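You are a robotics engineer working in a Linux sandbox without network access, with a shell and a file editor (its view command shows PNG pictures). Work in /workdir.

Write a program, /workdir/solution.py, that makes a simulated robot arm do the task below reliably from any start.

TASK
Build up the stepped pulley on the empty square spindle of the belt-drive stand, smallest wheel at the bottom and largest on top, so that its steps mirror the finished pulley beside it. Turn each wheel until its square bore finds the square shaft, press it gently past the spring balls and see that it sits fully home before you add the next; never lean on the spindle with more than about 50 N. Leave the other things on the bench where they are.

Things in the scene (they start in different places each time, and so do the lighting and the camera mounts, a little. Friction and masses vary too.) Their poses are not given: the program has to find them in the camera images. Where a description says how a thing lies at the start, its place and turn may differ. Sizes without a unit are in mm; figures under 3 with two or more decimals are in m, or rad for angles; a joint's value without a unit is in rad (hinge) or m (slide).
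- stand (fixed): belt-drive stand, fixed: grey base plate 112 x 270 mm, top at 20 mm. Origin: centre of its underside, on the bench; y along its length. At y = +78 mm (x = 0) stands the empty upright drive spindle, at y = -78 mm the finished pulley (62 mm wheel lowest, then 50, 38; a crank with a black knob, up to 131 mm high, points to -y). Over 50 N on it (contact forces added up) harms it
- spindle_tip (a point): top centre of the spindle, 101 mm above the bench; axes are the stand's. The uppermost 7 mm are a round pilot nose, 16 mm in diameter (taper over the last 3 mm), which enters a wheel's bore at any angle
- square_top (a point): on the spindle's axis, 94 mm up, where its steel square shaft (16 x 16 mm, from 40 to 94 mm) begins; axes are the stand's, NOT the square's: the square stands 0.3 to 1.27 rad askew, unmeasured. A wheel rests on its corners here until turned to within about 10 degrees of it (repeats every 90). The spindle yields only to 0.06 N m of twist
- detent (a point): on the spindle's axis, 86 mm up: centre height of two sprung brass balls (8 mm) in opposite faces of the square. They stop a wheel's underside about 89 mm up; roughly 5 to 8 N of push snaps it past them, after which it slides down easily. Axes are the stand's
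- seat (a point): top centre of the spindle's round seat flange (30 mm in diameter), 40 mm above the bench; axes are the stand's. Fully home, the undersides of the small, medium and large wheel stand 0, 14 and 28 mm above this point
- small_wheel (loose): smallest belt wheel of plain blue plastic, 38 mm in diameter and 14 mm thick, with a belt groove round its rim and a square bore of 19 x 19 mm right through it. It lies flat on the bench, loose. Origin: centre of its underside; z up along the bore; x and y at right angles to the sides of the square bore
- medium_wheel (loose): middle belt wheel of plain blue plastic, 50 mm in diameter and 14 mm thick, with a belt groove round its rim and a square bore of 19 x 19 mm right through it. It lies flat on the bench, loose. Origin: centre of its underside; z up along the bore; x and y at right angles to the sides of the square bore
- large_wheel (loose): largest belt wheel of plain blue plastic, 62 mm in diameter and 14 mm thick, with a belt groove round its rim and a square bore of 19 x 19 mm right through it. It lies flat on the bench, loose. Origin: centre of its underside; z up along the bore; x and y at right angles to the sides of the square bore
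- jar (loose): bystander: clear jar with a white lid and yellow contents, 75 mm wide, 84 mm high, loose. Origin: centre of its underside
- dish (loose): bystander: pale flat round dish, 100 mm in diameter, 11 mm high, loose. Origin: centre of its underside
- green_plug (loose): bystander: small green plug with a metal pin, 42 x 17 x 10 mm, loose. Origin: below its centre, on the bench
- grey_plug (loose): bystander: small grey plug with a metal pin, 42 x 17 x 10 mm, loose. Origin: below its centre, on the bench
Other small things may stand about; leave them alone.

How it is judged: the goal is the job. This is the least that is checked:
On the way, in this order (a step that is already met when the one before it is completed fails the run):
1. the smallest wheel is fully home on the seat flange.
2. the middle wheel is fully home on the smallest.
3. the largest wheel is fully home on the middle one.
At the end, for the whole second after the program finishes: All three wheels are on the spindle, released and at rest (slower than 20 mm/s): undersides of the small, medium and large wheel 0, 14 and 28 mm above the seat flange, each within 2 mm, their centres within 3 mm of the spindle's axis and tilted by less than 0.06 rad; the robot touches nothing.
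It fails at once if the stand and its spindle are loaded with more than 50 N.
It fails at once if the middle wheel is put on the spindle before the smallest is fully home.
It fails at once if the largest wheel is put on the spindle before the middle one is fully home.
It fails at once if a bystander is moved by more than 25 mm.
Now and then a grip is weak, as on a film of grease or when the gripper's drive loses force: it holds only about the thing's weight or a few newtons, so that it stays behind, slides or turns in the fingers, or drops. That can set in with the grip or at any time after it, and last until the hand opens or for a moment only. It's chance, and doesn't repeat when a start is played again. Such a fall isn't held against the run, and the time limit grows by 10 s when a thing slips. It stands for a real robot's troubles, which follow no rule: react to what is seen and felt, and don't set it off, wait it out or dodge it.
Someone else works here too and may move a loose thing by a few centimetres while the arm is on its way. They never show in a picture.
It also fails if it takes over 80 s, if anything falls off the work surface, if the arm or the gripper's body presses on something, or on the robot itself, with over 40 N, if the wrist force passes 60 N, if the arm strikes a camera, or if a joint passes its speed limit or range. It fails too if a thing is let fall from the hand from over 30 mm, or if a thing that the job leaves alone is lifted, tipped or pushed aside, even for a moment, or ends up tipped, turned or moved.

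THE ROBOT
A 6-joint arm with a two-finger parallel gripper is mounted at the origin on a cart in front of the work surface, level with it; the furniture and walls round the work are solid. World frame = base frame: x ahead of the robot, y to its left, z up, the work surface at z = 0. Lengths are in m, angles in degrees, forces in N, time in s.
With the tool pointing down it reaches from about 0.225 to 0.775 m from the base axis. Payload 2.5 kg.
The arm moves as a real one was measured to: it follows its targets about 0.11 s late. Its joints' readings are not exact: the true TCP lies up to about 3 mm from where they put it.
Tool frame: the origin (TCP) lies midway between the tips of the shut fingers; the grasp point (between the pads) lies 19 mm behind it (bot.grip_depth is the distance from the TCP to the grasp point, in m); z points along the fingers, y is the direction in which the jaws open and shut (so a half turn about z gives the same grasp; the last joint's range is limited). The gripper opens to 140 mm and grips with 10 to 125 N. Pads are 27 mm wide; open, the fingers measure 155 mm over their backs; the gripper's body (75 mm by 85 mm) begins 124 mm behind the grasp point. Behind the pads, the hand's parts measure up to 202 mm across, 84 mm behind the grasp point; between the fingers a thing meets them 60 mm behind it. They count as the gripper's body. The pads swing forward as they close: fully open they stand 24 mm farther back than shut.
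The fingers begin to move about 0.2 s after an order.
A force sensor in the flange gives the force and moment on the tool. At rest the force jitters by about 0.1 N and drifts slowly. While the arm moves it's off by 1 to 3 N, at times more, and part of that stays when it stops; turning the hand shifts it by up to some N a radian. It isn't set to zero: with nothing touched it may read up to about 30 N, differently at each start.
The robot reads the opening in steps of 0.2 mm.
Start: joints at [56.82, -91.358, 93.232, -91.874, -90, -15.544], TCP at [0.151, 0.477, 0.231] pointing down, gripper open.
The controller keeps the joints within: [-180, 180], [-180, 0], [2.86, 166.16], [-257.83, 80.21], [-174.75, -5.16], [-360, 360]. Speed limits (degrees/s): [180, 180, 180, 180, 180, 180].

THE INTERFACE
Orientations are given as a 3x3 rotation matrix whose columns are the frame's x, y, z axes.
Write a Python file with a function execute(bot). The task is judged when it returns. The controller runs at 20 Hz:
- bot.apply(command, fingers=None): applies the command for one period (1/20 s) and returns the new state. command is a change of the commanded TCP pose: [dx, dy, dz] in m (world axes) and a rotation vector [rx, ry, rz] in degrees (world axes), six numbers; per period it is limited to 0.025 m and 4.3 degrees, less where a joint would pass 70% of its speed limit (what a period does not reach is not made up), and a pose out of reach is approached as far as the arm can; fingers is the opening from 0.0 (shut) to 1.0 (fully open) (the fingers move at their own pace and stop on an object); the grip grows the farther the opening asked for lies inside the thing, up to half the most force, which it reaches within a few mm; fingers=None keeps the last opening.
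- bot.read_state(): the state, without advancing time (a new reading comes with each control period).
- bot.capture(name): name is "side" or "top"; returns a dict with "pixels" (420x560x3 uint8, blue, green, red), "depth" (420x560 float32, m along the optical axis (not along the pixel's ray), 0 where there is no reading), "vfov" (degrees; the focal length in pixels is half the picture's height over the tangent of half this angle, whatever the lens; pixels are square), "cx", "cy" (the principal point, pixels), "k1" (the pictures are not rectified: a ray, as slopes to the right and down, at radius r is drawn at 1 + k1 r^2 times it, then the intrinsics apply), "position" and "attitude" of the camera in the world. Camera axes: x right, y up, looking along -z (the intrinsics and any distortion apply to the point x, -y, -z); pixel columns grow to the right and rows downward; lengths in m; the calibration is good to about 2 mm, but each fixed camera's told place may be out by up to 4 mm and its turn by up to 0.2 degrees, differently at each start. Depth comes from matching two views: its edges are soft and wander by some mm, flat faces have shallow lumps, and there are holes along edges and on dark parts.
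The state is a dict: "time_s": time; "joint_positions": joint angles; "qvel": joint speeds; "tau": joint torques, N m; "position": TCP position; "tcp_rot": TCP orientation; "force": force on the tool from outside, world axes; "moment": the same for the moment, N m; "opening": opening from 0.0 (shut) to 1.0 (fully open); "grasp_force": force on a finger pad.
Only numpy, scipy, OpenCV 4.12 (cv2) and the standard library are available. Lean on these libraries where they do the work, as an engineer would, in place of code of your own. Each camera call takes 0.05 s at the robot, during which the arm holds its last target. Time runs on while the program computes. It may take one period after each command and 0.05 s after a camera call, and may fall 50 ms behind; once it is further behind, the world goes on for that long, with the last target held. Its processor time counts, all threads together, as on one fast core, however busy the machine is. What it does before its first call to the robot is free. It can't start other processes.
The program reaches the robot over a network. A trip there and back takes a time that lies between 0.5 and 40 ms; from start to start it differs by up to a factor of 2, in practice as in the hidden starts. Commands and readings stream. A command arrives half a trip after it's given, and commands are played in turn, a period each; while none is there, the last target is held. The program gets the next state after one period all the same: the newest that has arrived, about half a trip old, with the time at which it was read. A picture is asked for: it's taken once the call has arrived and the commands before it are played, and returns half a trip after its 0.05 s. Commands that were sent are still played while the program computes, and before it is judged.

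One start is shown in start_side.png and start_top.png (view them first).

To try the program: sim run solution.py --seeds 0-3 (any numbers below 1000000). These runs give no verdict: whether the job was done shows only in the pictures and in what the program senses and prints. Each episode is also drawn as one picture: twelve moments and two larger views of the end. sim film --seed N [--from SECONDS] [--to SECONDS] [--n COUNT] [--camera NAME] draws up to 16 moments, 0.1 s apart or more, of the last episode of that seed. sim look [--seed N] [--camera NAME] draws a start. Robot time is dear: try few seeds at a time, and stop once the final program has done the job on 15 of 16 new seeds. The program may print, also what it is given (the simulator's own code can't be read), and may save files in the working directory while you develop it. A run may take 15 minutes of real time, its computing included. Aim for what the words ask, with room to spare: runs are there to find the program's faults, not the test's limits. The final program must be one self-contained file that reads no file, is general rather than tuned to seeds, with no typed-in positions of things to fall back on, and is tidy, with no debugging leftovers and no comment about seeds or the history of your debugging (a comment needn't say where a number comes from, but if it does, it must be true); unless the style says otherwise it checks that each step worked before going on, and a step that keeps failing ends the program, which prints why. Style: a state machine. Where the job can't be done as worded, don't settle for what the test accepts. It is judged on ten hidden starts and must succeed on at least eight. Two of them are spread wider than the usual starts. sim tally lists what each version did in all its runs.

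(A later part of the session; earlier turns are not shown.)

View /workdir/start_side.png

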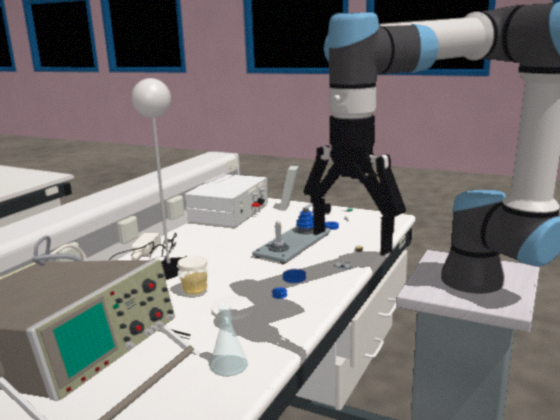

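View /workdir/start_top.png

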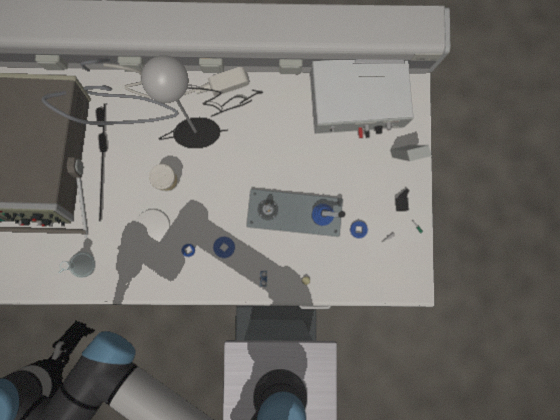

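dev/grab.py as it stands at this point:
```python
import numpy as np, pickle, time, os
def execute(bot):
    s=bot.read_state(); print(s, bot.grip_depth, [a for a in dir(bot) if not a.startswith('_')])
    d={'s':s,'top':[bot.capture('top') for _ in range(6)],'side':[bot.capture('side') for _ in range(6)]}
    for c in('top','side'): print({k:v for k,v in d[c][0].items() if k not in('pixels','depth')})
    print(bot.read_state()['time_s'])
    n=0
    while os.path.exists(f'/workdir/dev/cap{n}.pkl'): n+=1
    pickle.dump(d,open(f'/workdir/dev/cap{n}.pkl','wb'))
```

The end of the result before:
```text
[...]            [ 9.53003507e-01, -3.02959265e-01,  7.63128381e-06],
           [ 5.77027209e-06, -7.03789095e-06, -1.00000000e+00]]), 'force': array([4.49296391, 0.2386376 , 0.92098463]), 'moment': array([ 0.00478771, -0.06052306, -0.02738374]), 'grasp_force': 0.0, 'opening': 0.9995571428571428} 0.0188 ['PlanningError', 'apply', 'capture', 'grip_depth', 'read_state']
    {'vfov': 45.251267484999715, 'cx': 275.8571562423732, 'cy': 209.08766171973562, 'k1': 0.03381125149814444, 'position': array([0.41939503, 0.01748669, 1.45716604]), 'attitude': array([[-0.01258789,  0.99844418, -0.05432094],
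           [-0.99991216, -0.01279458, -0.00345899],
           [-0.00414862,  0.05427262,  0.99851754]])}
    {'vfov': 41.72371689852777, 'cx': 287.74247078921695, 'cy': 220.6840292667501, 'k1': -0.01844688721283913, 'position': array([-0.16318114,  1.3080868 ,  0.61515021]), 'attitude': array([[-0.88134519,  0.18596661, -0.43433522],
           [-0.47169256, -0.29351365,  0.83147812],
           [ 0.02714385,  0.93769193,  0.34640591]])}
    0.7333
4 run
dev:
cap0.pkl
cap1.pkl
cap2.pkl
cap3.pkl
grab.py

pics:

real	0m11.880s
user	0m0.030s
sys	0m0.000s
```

```bash
cd /workdir; sim run dev/grab.py --seeds 4-11 >/dev/null; cat > dev/v.py <<'E'
import pickle,numpy as np,cv2
ims=[]
for n in range(12):
    d=pickle.load(open(f'dev/cap{n}.pkl','rb'))
    ims.append(d['top'][0]['pixels'][60:330,90:470])
cv2.imwrite('dev/a.png',np.vstack([np.hstack(ims[i*4:i*4+4]) for i in range(3)]))
d=pickle.load(open(f'dev/cap0.pkl','rb'))
t=d['top']
p1=t[0]['pixels'];pm=np.mean([x['pixels'] for x in t],0).astype(np.uint8)
D=np.array([x['depth'] for x in t]);
print(np.std([x['pixels'].astype(float) for x in t],0)[150:300,150:400].mean(), D.std(0)[230:260,280:300].mean())
def z(im): return cv2.resize(im[170:290,170:390],None,fx=4,fy=4,interpolation=cv2.INTER_NEAREST)
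def col(D): return cv2.applyColorMap(np.clip((1.46-D)/.15*255,0,255).astype(np.uint8),cv2.COLORMAP_TURBO)
Dm=D.sum(0)/np.maximum((D>0).sum(0),1)
cv2.imwrite('dev/b.png',np.vstack([np.hstack([z(p1),z(pm)]),np.hstack([z(col(D[0])),z(col(Dm))])]))
E
python3 dev/v.py
```

View /workdir/dev/a.png

View /workdir/dev/b.png

```text
1.5491907679959613 0.022548905
```

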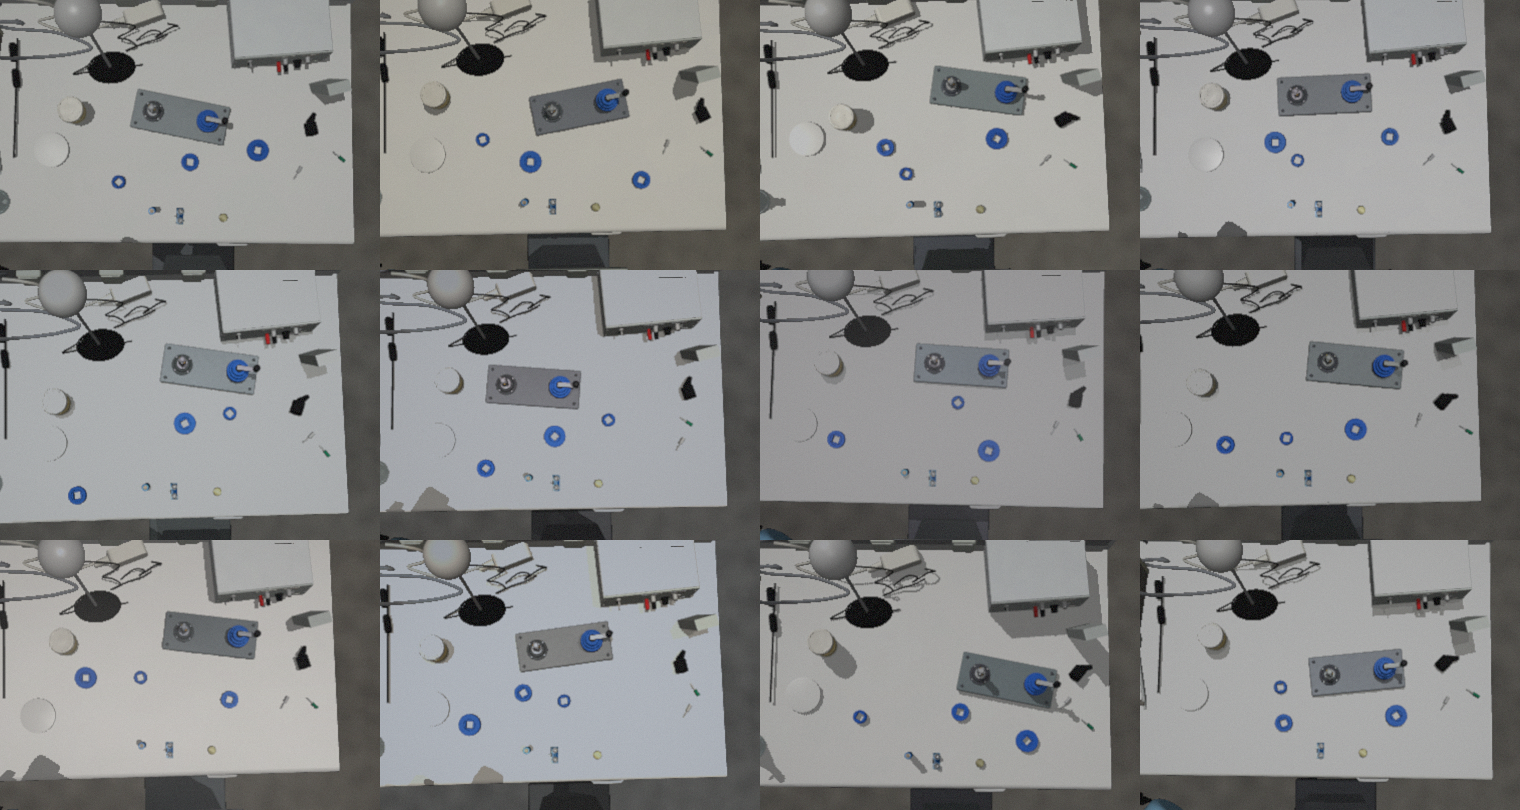

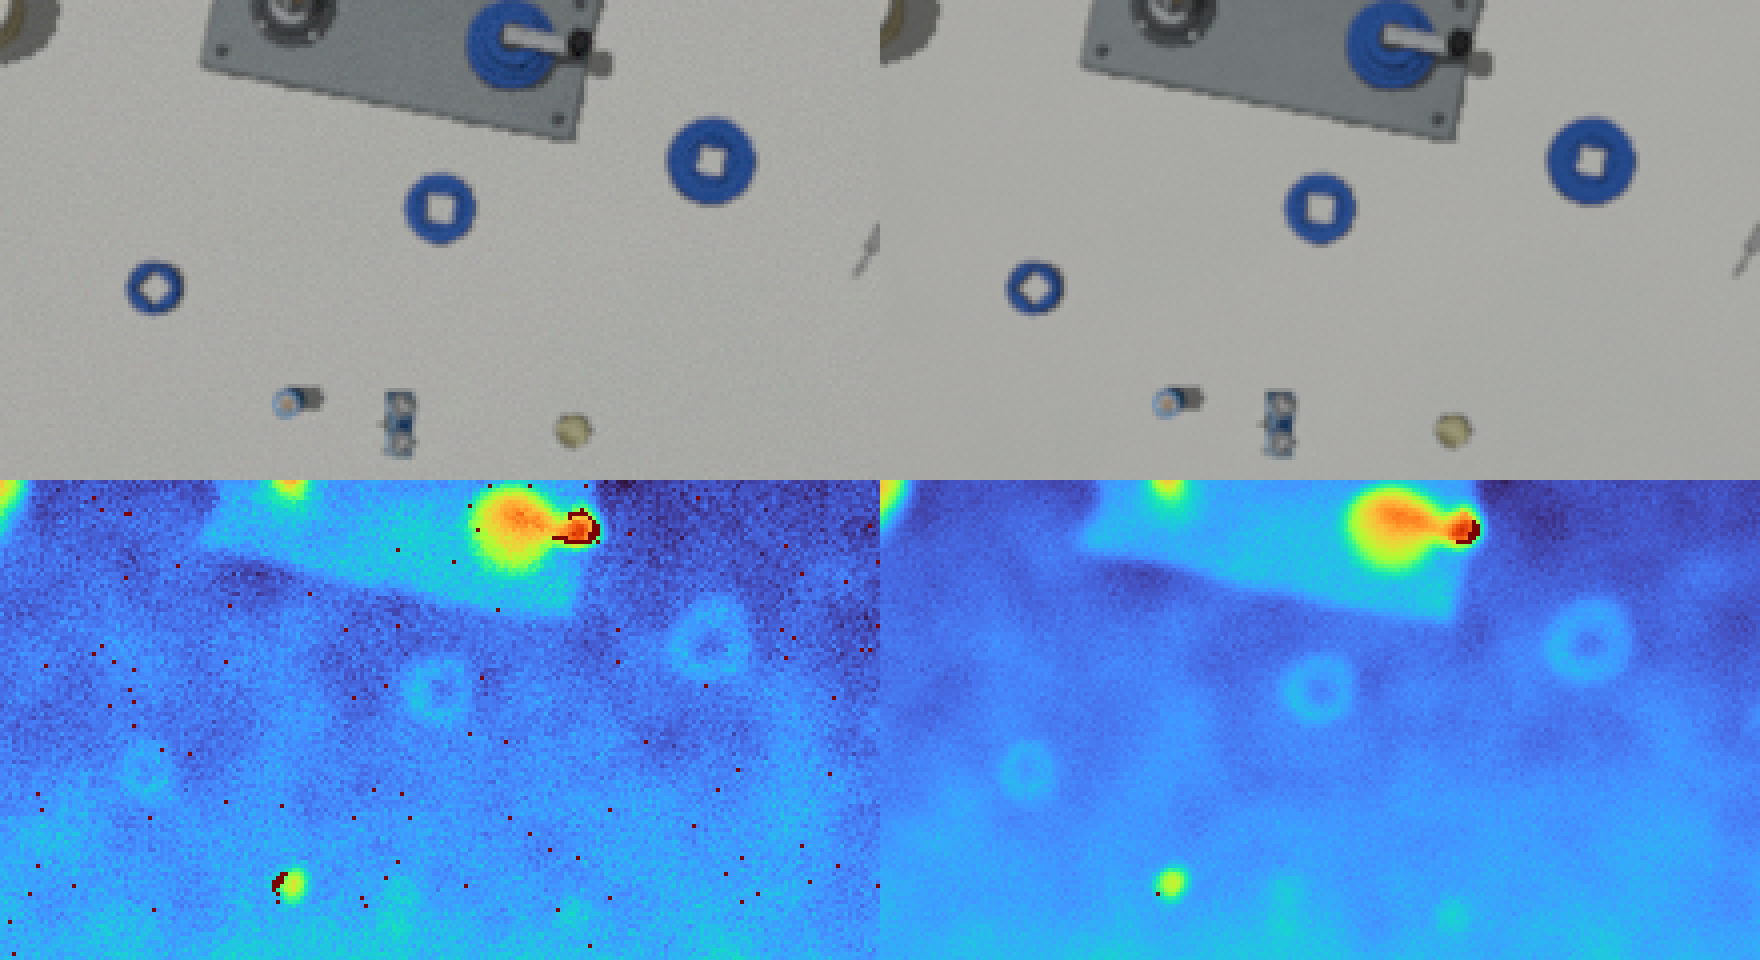

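```bash
cd /workdir; cat > dev/v.py <<'E'
import pickle,numpy as np,cv2
def proj(c,P):
    q=(np.array(P)-c['position'])@c['attitude']; f=210/np.tan(np.radians(c['vfov']/2))
    x,y=q[0]/-q[2],-q[1]/-q[2]; k=1+c['k1']*(x*x+y*y); return c['cx']+f*x*k,c['cy']+f*y*k
rows=[]
for n in (0,1,2,6,10):
    d=pickle.load(open(f'dev/cap{n}.pkl','rb'))
    r=[]
    pm=np.mean([x['pixels'] for x in d['top']],0)
    m=((pm[...,0]-pm[...,2])>40).astype(np.uint8); m[300:]=0
    N,l,st,ce=cv2.connectedComponentsWithStats(m); i=1+st[1:,4].argsort()[::-1][:2]; i=i[ce[i,1].argmin()]
    u,v=ce[i].astype(int)
    r.append(cv2.resize(pm[v-28:v+32,u-85:u+35].astype(np.uint8),None,fx=6,fy=6,interpolation=cv2.INTER_CUBIC))
    pm=np.mean([x['pixels'] for x in d['side']],0)
    r.append(cv2.resize(pm[195:285,220:400].astype(np.uint8),None,fx=4,fy=4,interpolation=cv2.INTER_CUBIC))
    rows.append(np.hstack(r))
cv2.imwrite('dev/a.png',np.vstack(rows))
E
python3 dev/v.py
```

View /workdir/dev/a.png

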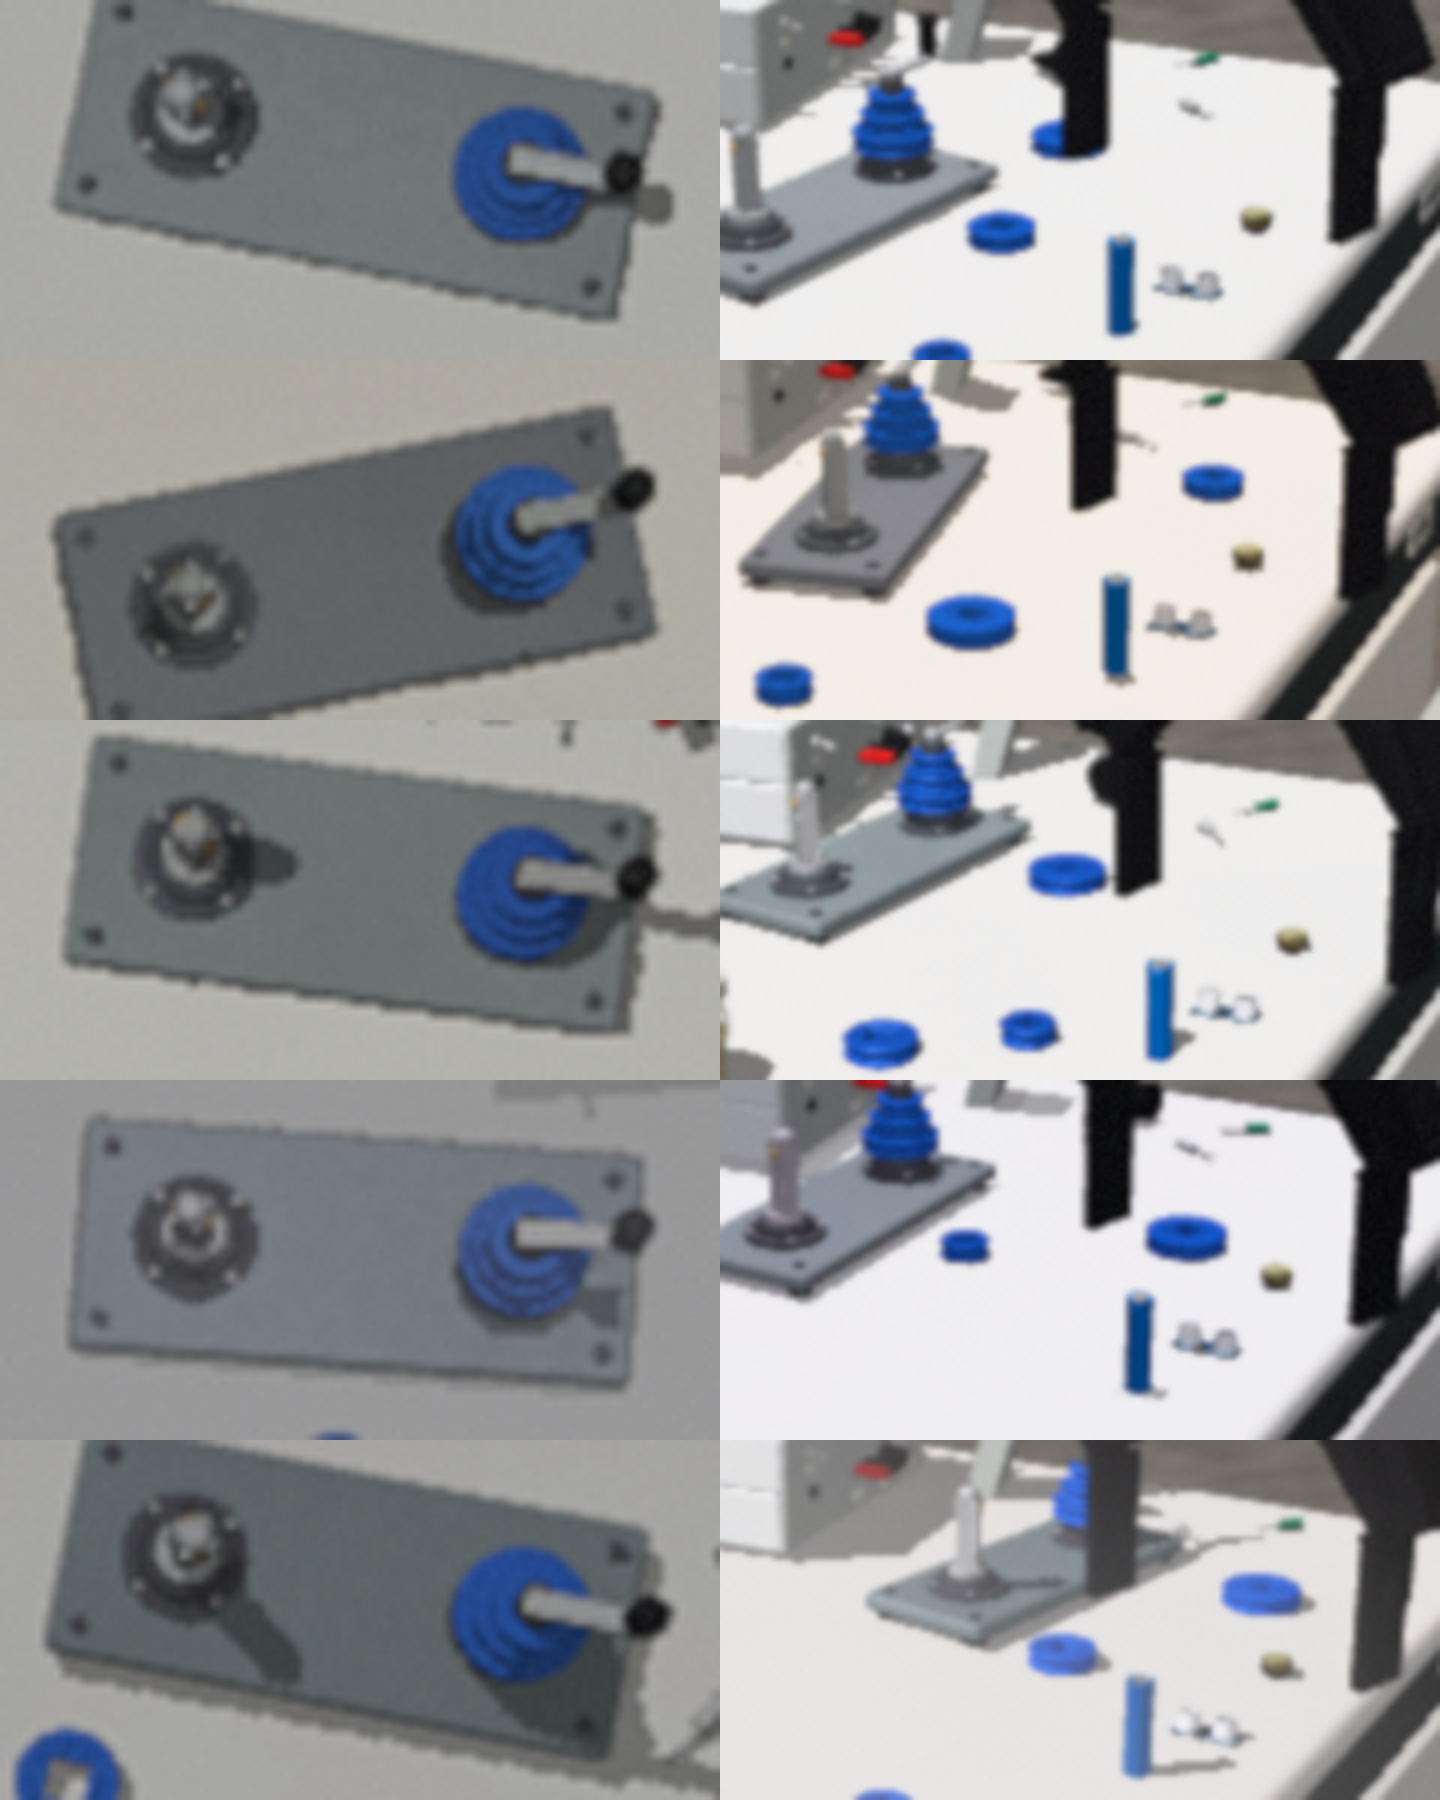

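```bash
cd /workdir; cat > dev/per.py <<'E'
import pickle,numpy as np,cv2,time
from scipy import ndimage, optimize
class View:
    def __init__(s,shots):
        c=shots[0]; s.o=c['position']; s.R=c['attitude']; s.k1=c['k1']; s.c=np.array([c['cx'],c['cy']])
        s.f=c['depth'].shape[0]/2/np.tan(np.radians(c['vfov']/2))
        s.img=np.mean([x['pixels'] for x in shots],0,dtype=np.float32)
        D=np.array([x['depth'] for x in shots]); s.depth=D.sum(0)/np.maximum((D>0).sum(0),1)
    def project(s,P):
        q=(np.asarray(P)-s.o)@s.R; xy=q[...,:2]/q[...,2:]*[-1,1]
        return s.c+s.f*xy*(1+s.k1*(xy**2).sum(-1,keepdims=True))
    def rays(s,uv):
        d=(np.asarray(uv)-s.c)/s.f; xy=d
        for _ in range(2): xy=d/(1+s.k1*(xy**2).sum(-1,keepdims=True))
        return np.stack([xy[...,0],-xy[...,1],-np.ones_like(xy[...,0])],-1)@s.R.T
    def at(s,uv,z):
        r=s.rays(uv); return s.o+r*((z-s.o[2])/r[...,2:])
    def sample(s,im,P):
        uv=s.project(P).astype(np.float32); return cv2.remap(im,uv[...,0],uv[...,1],cv2.INTER_CUBIC)
if __name__=='__main__':
  ims=[];hs=[]
  for n in range(12):
    d=pickle.load(open(f'dev/cap{n}.pkl','rb')); v=View(d['top'][:3])
    uv=np.stack(np.meshgrid(np.arange(560),np.arange(420)),-1)
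    P=v.o+v.rays(uv)*v.depth[...,None]; H=np.where(v.depth>0,P[...,2],np.nan)
    b,g,r=v.img.transpose(2,0,1); blue=(b-r)/(b+r+10)
    N,l,st,ce=cv2.connectedComponentsWithStats((blue>.22).astype(np.uint8))
    print(n,'bench',np.nanpercentile(H[200:290,200:400],[5,30,50,80]).round(4), np.median(blue[200:290,200:400]).round(2))
    for i in range(1,N):
        p=v.at(ce[i],.007)
        if st[i,4]>15 and p[0]>.2:
            print('   ',st[i,4],p.round(3),np.nanmedian(H[l==i]).round(3),np.median(v.img[l==i],0).round(),np.median(blue[l==i]).round(2))
    X,Y=np.meshgrid(np.arange(.8,.2,-.003),np.arange(.5,-.45,-.003),indexing='ij')
    G=np.stack([X,Y,0*X],-1)
    hs.append(cv2.applyColorMap(np.clip((v.sample(np.nan_to_num(H).astype(np.float32),G)+.02)/.14*255,0,255).astype(np.uint8),cv2.COLORMAP_TURBO))
  cv2.imwrite('dev/a.png',np.vstack([np.hstack(hs[i*4:i*4+4]) for i in range(3)]))
E
python3 dev/per.py
```

View /workdir/dev/a.png

```text
0 bench [-0.003   0.0002  0.0017  0.0045] -0.01
    319 [ 0.599 -0.024  0.007] 0.067 [129.  71.  38.] 0.52
    309 [ 0.517 -0.17   0.007] 0.013 [135.  73.  38.] 0.53
    169 [0.483 0.023 0.007] 0.012 [135.  76.  41.] 0.51
    81 [0.426 0.225 0.007] 0.008 [126.  72.  44.] 0.46
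1 bench [-0.0064 -0.003  -0.0015  0.0011] -0.03
    333 [ 0.624 -0.103  0.007] 0.062 [123.  72.  39.] 0.5
    81 [0.519 0.25  0.007] 0.01 [124.  72.  43.] 0.45
    304 [0.454 0.116 0.007] 0.01 [143.  81.  43.] 0.51
    182 [ 0.397 -0.197  0.007] 0.007 [139.  78.  42.] 0.51
    16 [0.326 0.054 0.007] 0.003 [104.  81.  60.] 0.28
2 bench [-0.0039 -0.0008  0.0007  0.0031] -0.02
    323 [ 0.663 -0.154  0.007] 0.066 [127.  68.  36.] 0.52
    301 [ 0.529 -0.125  0.007] 0.014 [141.  75.  41.] 0.52
    178 [0.513 0.197 0.007] 0.01 [144.  83.  51.] 0.46
    77 [0.435 0.14  0.007] 0.007 [134.  77.  51.] 0.43
3 bench [0.001  0.0041 0.0055 0.008 ] -0.0
    317 [ 0.664 -0.052  0.007] 0.068 [131.  77.  47.] 0.45
    168 [ 0.533 -0.162  0.007] 0.015 [139.  84.  54.] 0.43
    296 [0.521 0.17  0.007] 0.014 [149.  91.  59.] 0.42
    68 [0.468 0.105 0.007] 0.014 [132.  84.  60.] 0.37
    16 [0.327 0.044 0.007] 0.008 [111.  78.  54.] 0.33
4 bench [-0.0138 -0.0104 -0.0088 -0.0061] 0.01
    331 [ 0.658 -0.137  0.007] 0.055 [152.  86.  45.] 0.53
    80 [ 0.539 -0.113  0.007] -0.001 [149.  89.  54.] 0.43
    308 [0.514 0.015 0.007] 0.002 [169. 102.  56.] 0.49
    201 [0.322 0.323 0.007] 0.002 [145.  81.  42.] 0.53
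    16 [0.324 0.05  0.007] -0.003 [119.  79.  51.] 0.38
5 bench [-0.0045 -0.0012  0.0004  0.0031] 0.02
    314 [0.603 0.037 0.007] 0.064 [153.  86.  48.] 0.51
    81 [ 0.505 -0.104  0.007] 0.007 [147.  86.  55.] 0.42
    301 [0.461 0.053 0.007] 0.01 [168.  98.  57.] 0.48
    188 [0.373 0.252 0.007] 0.011 [159.  90.  51.] 0.51
6 bench [-0.0012  0.0019  0.0034  0.0059] 0.0
    295 [ 0.657 -0.106  0.007] 0.065 [131.  81.  59.] 0.35
    76 [ 0.549 -0.02   0.007] 0.012 [134.  86.  67.] 0.31
    180 [0.434 0.328 0.007] 0.011 [144.  84.  59.] 0.39
    289 [ 0.411 -0.112  0.007] 0.017 [149.  92.  67.] 0.37
7 bench [-0.0045 -0.0013  0.0002  0.0027] 0.0
    346 [ 0.643 -0.168  0.007] 0.058 [125.  67.  36.] 0.53
    307 [ 0.465 -0.086  0.007] 0.01 [148.  80.  44.] 0.51
    79 [0.444 0.11  0.007] 0.01 [128.  72.  49.] 0.42
    199 [0.428 0.281 0.007] 0.013 [139.  74.  40.] 0.52
8 bench [-0.002   0.0011  0.0026  0.0051] -0.02
    320 [ 0.652 -0.154  0.007] 0.064 [136.  80.  50.] 0.44
    281 [0.543 0.29  0.007] 0.017 [150.  94.  69.] 0.35
    62 [0.541 0.131 0.007] 0.009 [141.  93.  73.] 0.3
    164 [ 0.468 -0.125  0.007] 0.014 [156. 101.  73.] 0.35
9 bench [-0.0031  0.0004  0.002   0.0047] 0.04
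    314 [ 0.65  -0.064  0.007] 0.07 [140.  79.  44.] 0.5
    173 [0.506 0.135 0.007] 0.013 [150.  89.  52.] 0.47
    68 [0.48  0.019 0.007] 0.009 [138.  83.  54.] 0.41
    317 [0.419 0.289 0.007] 0.015 [159.  93.  55.] 0.47
10 bench [0.0012 0.0047 0.0063 0.0103] -0.01
    351 [ 0.541 -0.228  0.007] 0.067 [134.  70.  35.] 0.55
    185 [ 0.46  -0.017  0.007] 0.014 [144.  75.  39.] 0.54
    91 [0.444 0.266 0.007] 0.013 [131.  70.  41.] 0.48
    339 [ 0.381 -0.205  0.007] 0.016 [147.  76.  38.] 0.56
11 bench [-0.0051 -0.0018 -0.      0.0035] 0.0
    325 [ 0.571 -0.129  0.007] 0.059 [131.  76.  47.] 0.46
    79 [0.515 0.17  0.007] 0.008 [134.  80.  52.] 0.41
    40 [0.504 0.821 0.007] 0.144 [38. 44. 16.] 0.35
    302 [ 0.436 -0.164  0.007] 0.012 [152.  88.  52.] 0.46
    171 [0.412 0.159 0.007] 0.011 [145.  85.  51.] 0.46
```

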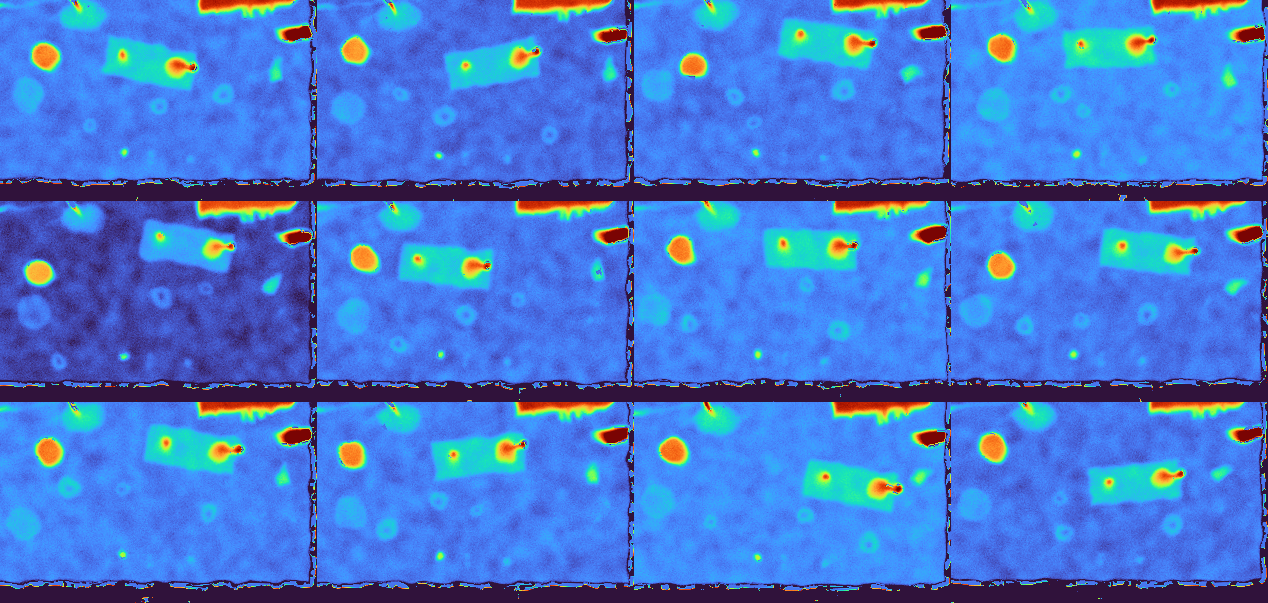

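```bash
cd /workdir; cat > dev/per2.py <<'E'
from per import *
def unit(a): return np.stack([np.cos(a),np.sin(a)],-1)
def lift(xy,z): return np.concatenate([xy,np.full(xy.shape[:-1]+(1,),z)],-1)
def fitwheel(v,ch,c,z=.007):
    A=np.arange(48)*np.pi/24; r=np.arange(0,.040,.0005)
    for it in range(2):
        S=v.sample(ch,lift(c+unit(A)[:,None]*r[:,None],z))
        bg=np.median(S[:,-4:]); al=(S-bg)/(np.median(S.max(1))-bg)
        ins=al>.5; last=len(r)-1-ins[:,::-1].argmax(1); last=np.minimum(last,len(r)-2); k=np.arange(48)
        ro=r[last]+.0005*(al[k,last]-.5)/(al[k,last]-al[k,last+1])
        sol=np.linalg.lstsq(np.c_[unit(A),np.ones(48)],ro,rcond=None)[0]; c=c+sol[:2]
    res=(ro-np.c_[unit(A),np.ones(48)]@sol).std()
    hole=np.clip(1-al[:,r<.0145],0,1).sum(1)*.0005
    m=(hole*np.exp(4j*A)).mean()
    return c,sol[2]*2,res,np.degrees(np.angle(-m)/4),abs(m),hole.mean(),(hole[:,None]*unit(A)).mean(0)*2
ims=[];ws=[]
for n in range(12):
    d=pickle.load(open(f'dev/cap{n}.pkl','rb')); v=View(d['top'][:3])
    uv=np.stack(np.meshgrid(np.arange(560),np.arange(420)),-1)
    P=v.o+v.rays(uv)*v.depth[...,None]; H=np.where(v.depth>0,P[...,2],0).astype(np.float32)
    H-=np.median(H[200:290,200:400])
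    b,g,r=v.img.transpose(2,0,1); blue=(b-r)/(b+r+10); ch=b-r
    N,l,st,ce=cv2.connectedComponentsWithStats((blue>.18).astype(np.uint8))
    print(n); w=[]
    for i in range(1,N):
        p=v.at(ce[i],.007)
        if st[i,4]>40 and p[0]>.2 and abs(p[1])<.6:
            if np.median(H[l==i])>.04: pul=v.at(ce[i],.055)[:2]
            else:
                c,D,res,a,m,hm,ho=fitwheel(v,ch,p[:2]); print('    ',(c*1e3).round(1),round(D*1e3,1),round(res*1e3,2),round(a,1),round(m*1e3,2),round(hm*1e3,1),(ho*1e3).round(1))
                X,Y=np.meshgrid(np.linspace(-.035,.035,120),np.linspace(.035,-.035,120)); u=unit(np.radians(a))
                w.append(v.sample(v.img,lift(c+X[...,None]*u+Y[...,None]*[-u[1],u[0]],.007)))
    ws.append(np.vstack(w))
    A=np.radians(np.arange(0,360,2.)); gx,gy=np.meshgrid(np.linspace(-.045,.045,7),np.linspace(.05,.2,10))
    pts=pul+unit(A)[:,None]*gy.reshape(-1,1)+unit(A+np.pi/2)[:,None]*gx.reshape(-1,1)
    sc=-np.minimum(abs(v.sample(H,lift(pts,.02))-.02),.02).mean(1); a0=A[sc.argmax()]
    grey=v.img.mean(2); dots=cv2.GaussianBlur(cv2.morphologyEx(grey,cv2.MORPH_BLACKHAT,np.ones((5,5),np.uint8)),(0,0),.8)
    c0=pul+.078*unit(a0)
    loc=np.array([[sx*.044,sy*.123] for sx in(-1,1) for sy in(-1,1)])
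    gg=np.stack(np.meshgrid(np.arange(-.008,.0081,.001),np.arange(-.008,.0081,.001),a0+np.radians(np.arange(-8,8.1,.5))),-1).reshape(-1,3)
    def W(q,loc): return c0+q[:,None,:2]+unit(q[:,2])[:,None]*loc[:,1:]+unit(q[:,2]-np.pi/2)[:,None]*loc[:,:1]
    s=np.sqrt(np.maximum(v.sample(dots,lift(W(gg,loc),.02)),0)).sum(1); q=gg[s.argmax()]
    # free screw positions
    out=[]
    for L in loc:
        o=np.stack(np.meshgrid(*[np.arange(-.004,.0041,.0002)]*2),-1).reshape(-1,2)+L
        out.append(o[v.sample(dots,lift(W(q[None],o),.02)).argmax()])
    print('  stand',(q[:2]*1e3).round(1),np.degrees([a0,q[2]]).round(1),s.max().round(1),(np.array(out)*1e3).round(1).tolist())
    X,Y=np.meshgrid(np.arange(-.07,.07,.0005),np.arange(.15,-.15,-.0005))
    im=v.sample(v.img,lift(W(q[None],np.c_[X.ravel(),Y.ravel()]).reshape(X.shape+(2,)),.022))*1.4
    cv2.circle(im,(140,144),56,(0,0,255),1); cv2.rectangle(im,(28,30),(252,570),(0,0,255),1)
    ims.append(im)
cv2.imwrite('dev/a.png',np.vstack([np.hstack(ims[i*6:i*6+6]) for i in range(2)]))
cv2.imwrite('dev/b.png',np.hstack(ws))
E
PYTHONPATH=dev python3 dev/per2.py
```

View /workdir/dev/a.png

View /workdir/dev/b.png

```text
Traceback (most recent call last):
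  File "/workdir/dev/per2.py", line 1, in <module>
    from per import *
  File "/workdir/dev/per.py", line 1, in <module>
    import pickle,numpy as np,cv2,time
ModuleNotFoundError: No module named 'cv2'
```

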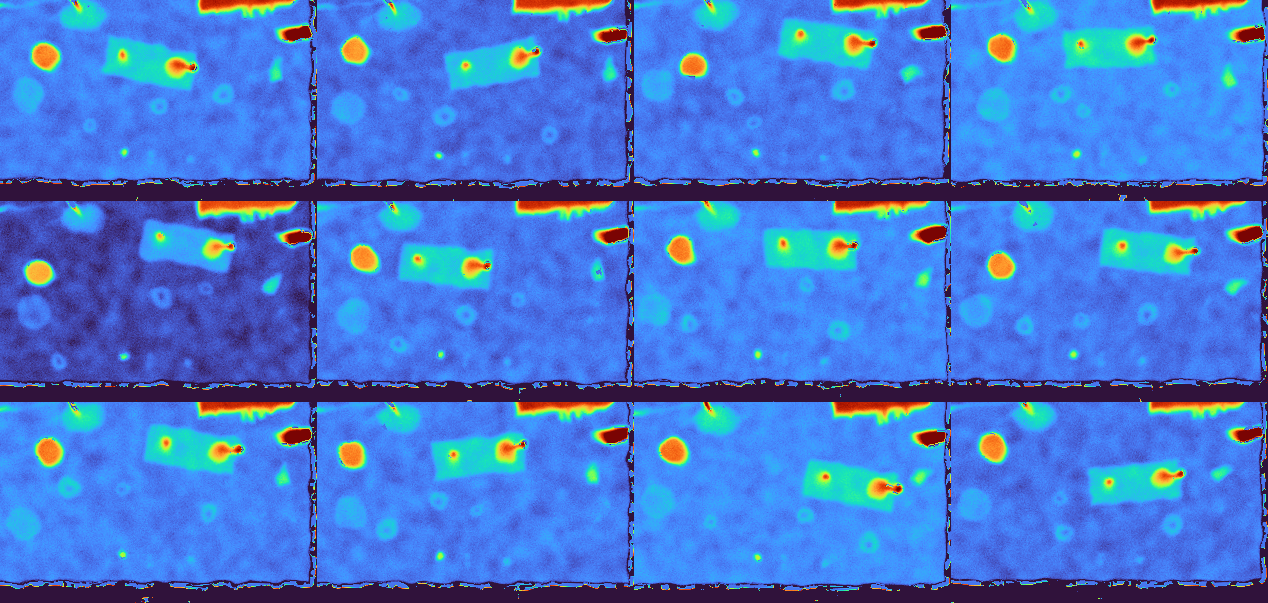

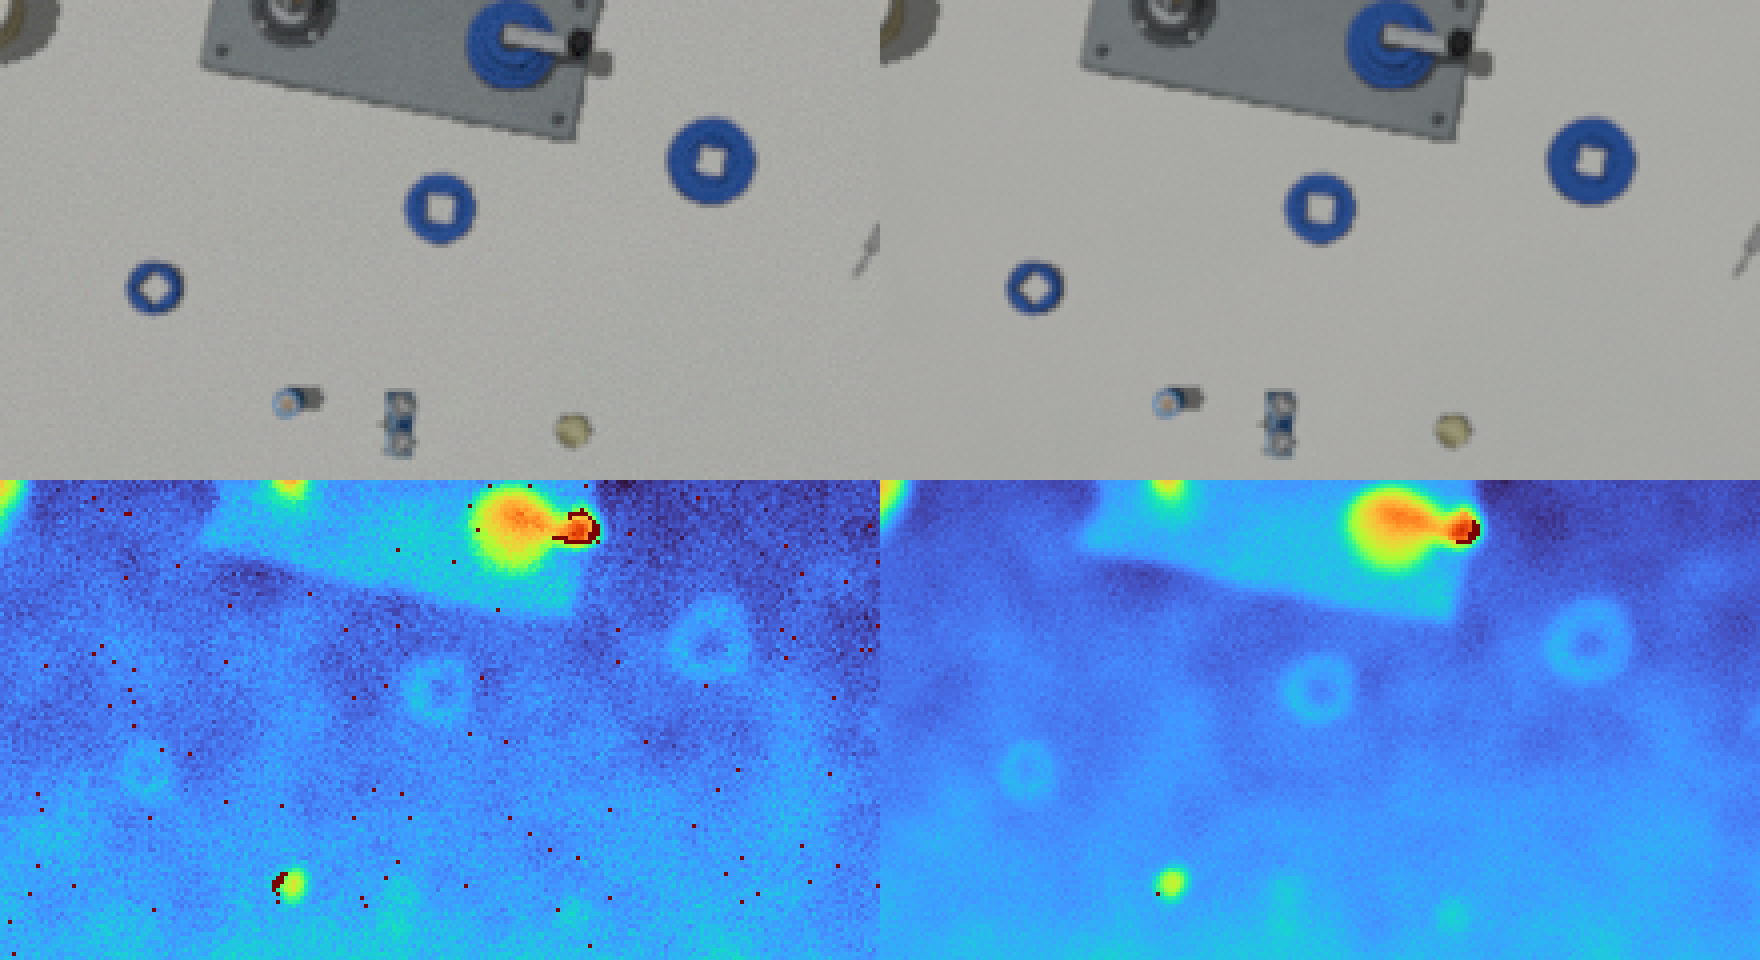

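```bash
cd /workdir; python3 dev/per2.py
```

View /workdir/dev/a.png

View /workdir/dev/b.png

```text
0
     [ 517.5 -169.5] 60.5 0.27 -10.3 0.61 11.6 [-0.  0.]
     [483.   23.5] 48.3 0.19 -6.1 0.58 11.8 [ 0. -0.]
     [425.7 225.8] 36.4 0.41 -44.7 0.6 10.9 [0.  0.1]
  stand [ 1. -3.] [78. 79.] 21.3 [[-42.6, -121.6], [-41.4, 120.8], [41.2, -120.8], [42.6, 120.0]]
1
     [519.1 250.4] 36.7 0.39 18.5 0.53 11.2 [0.2 0.1]
     [453.6 115.8] 60.4 0.16 -6.2 0.54 11.6 [ 0.1 -0.1]
     [ 396.5 -197.1] 48.8 0.24 -21.6 0.55 11.3 [ 0.  -0.1]
  stand [ 2. -3.] [100.  100.5] 16.3 [[-42.4, -120.4], [-41.8, 121.6], [42.0, -119.8], [42.2, 121.2]]
2
     [ 529.6 -125.3] 60.7 0.26 -30.5 0.54 11.6 [-0.1 -0.2]
     [513.2 197.7] 48.9 0.28 16.9 0.57 11.3 [ 0.1 -0.1]
     [435.  139.9] 36.2 0.44 -28.0 0.52 10.8 [0.1 0.1]
  stand [ 5. -4.] [82.  80.5] 21.2 [[-41.8, -121.4], [-42.6, 120.4], [43.2, -121.8], [42.2, 120.4]]
3
     [ 533.1 -161.5] 48.6 0.24 -8.2 0.62 11.6 [0.2 0.1]
     [521.2 170. ] 60.6 0.26 -0.5 0.61 11.7 [-0.2 -0.1]
     [468.3 105.7] 36.0 0.32 -21.8 0.61 11.3 [0.2 0.1]
  stand [ 1. -3.] [90. 92.] 21.2 [[-42.8, -121.4], [-42.6, 121.6], [40.6, -121.2], [40.8, 121.2]]
4
     [ 539.1 -113.2] 36.3 0.3 38.8 0.62 11.2 [-0. -0.]
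     [514.3  15.6] 60.3 0.18 26.5 0.55 11.7 [-0.1  0. ]
     [322.1 322.7] 48.9 0.29 6.5 0.61 11.5 [-0. -0.]
  stand [ 0. -3.] [78.  80.5] 23.1 [[-42.6, -120.2], [-41.6, 120.8], [41.0, -121.2], [42.8, 120.6]]
5
     [ 505.6 -104.4] 36.0 0.41 34.3 0.65 11.3 [ 0.1 -0.1]
     [461.2  52.4] 60.2 0.2 -43.1 0.59 11.7 [-0.1 -0. ]
     [372.7 252.2] 48.7 0.2 -40.5 0.58 11.6 [ 0.1 -0. ]
  stand [ 1. -3.] [84. 85.] 19.3 [[-42.2, -119.6], [-41.8, 120.6], [41.2, -119.8], [42.2, 121.2]]
6
     [548.9 -20.1] 37.0 0.3 38.5 0.63 11.0 [ 0.1 -0.1]
     [433.8 328.7] 49.4 0.26 -17.3 0.57 11.4 [0. 0.]
     [ 411.  -112.5] 61.2 0.15 -18.4 0.59 11.5 [-0.1  0. ]
  stand [ 2. -3.] [86. 87.] 20.0 [[-42.6, -121.0], [-43.4, 120.8], [41.4, -120.6], [40.2, 121.2]]
7
     [465.3 -86.3] 60.4 0.19 -22.9 0.57 11.8 [0.1 0. ]
     [443.3 110.1] 35.7 0.28 -11.7 0.66 11.3 [-0.3 -0. ]
     [427.5 281.4] 48.9 0.24 -41.9 0.61 11.5 [ 0.  -0.1]
  stand [ 3. -4.] [84.  83.5] 20.7 [[-40.8, -120.6], [-42.6, 121.2], [43.0, -120.0], [41.8, 121.8]]
8
     [543.6 289.8] 61.3 0.4 -3.0 0.55 11.1 [-0.1 -0. ]
     [540.1 131.2] 36.6 0.32 12.0 0.57 10.9 [0.1 0.2]
     [ 468.5 -125.3] 48.8 0.22 -17.9 0.58 11.3 [-0.1 -0. ]
  stand [ 3. -3.] [82. 82.] 17.4 [[-43.2, -120.4], [-41.2, 121.0], [41.8, -121.4], [41.4, 120.2]]
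9
     [506.3 135.6] 48.1 0.23 29.6 0.59 12.0 [-0. -0.]
     [479.8  18.6] 35.3 0.38 8.0 0.69 11.6 [-0.1 -0.1]
     [419.1 289.9] 60.6 0.27 -5.4 0.59 11.8 [ 0.  -0.1]
  stand [ 3. -3.] [96.  96.5] 21.1 [[-42.8, -120.6], [-42.2, 121.4], [41.8, -120.8], [41.8, 121.4]]
10
     [460.3 -16.3] 48.5 0.22 -13.5 0.53 11.5 [-0.1  0.1]
     [443.9 266.6] 36.7 0.38 -28.3 0.62 10.9 [0.1 0.1]
     [ 380.8 -204.6] 61.2 0.34 43.2 0.56 11.2 [ 0.2 -0.2]
  stand [ 1. -5.] [80. 79.] 17.6 [[-40.4, -120.2], [-41.6, 120.8], [42.4, -120.8], [41.8, 121.2]]
11
     [515.3 170.1] 36.2 0.26 10.7 0.62 11.1 [0.  0.4]
     [ 435.9 -164.1] 60.6 0.24 33.9 0.52 11.6 [ 0.1 -0.1]
     [411.8 159. ] 48.6 0.17 22.5 0.55 11.6 [-0.1 -0.2]
  stand [ 2. -3.] [96.  96.5] 21.5 [[-40.6, -120.6], [-41.4, 121.0], [40.8, -121.6], [42.2, 119.8]]
[ WARN:0@1.034] global loadsave.cpp:1063 imwrite_ Unsupported depth image for selected encoder is fallbacked to CV_8U.
```

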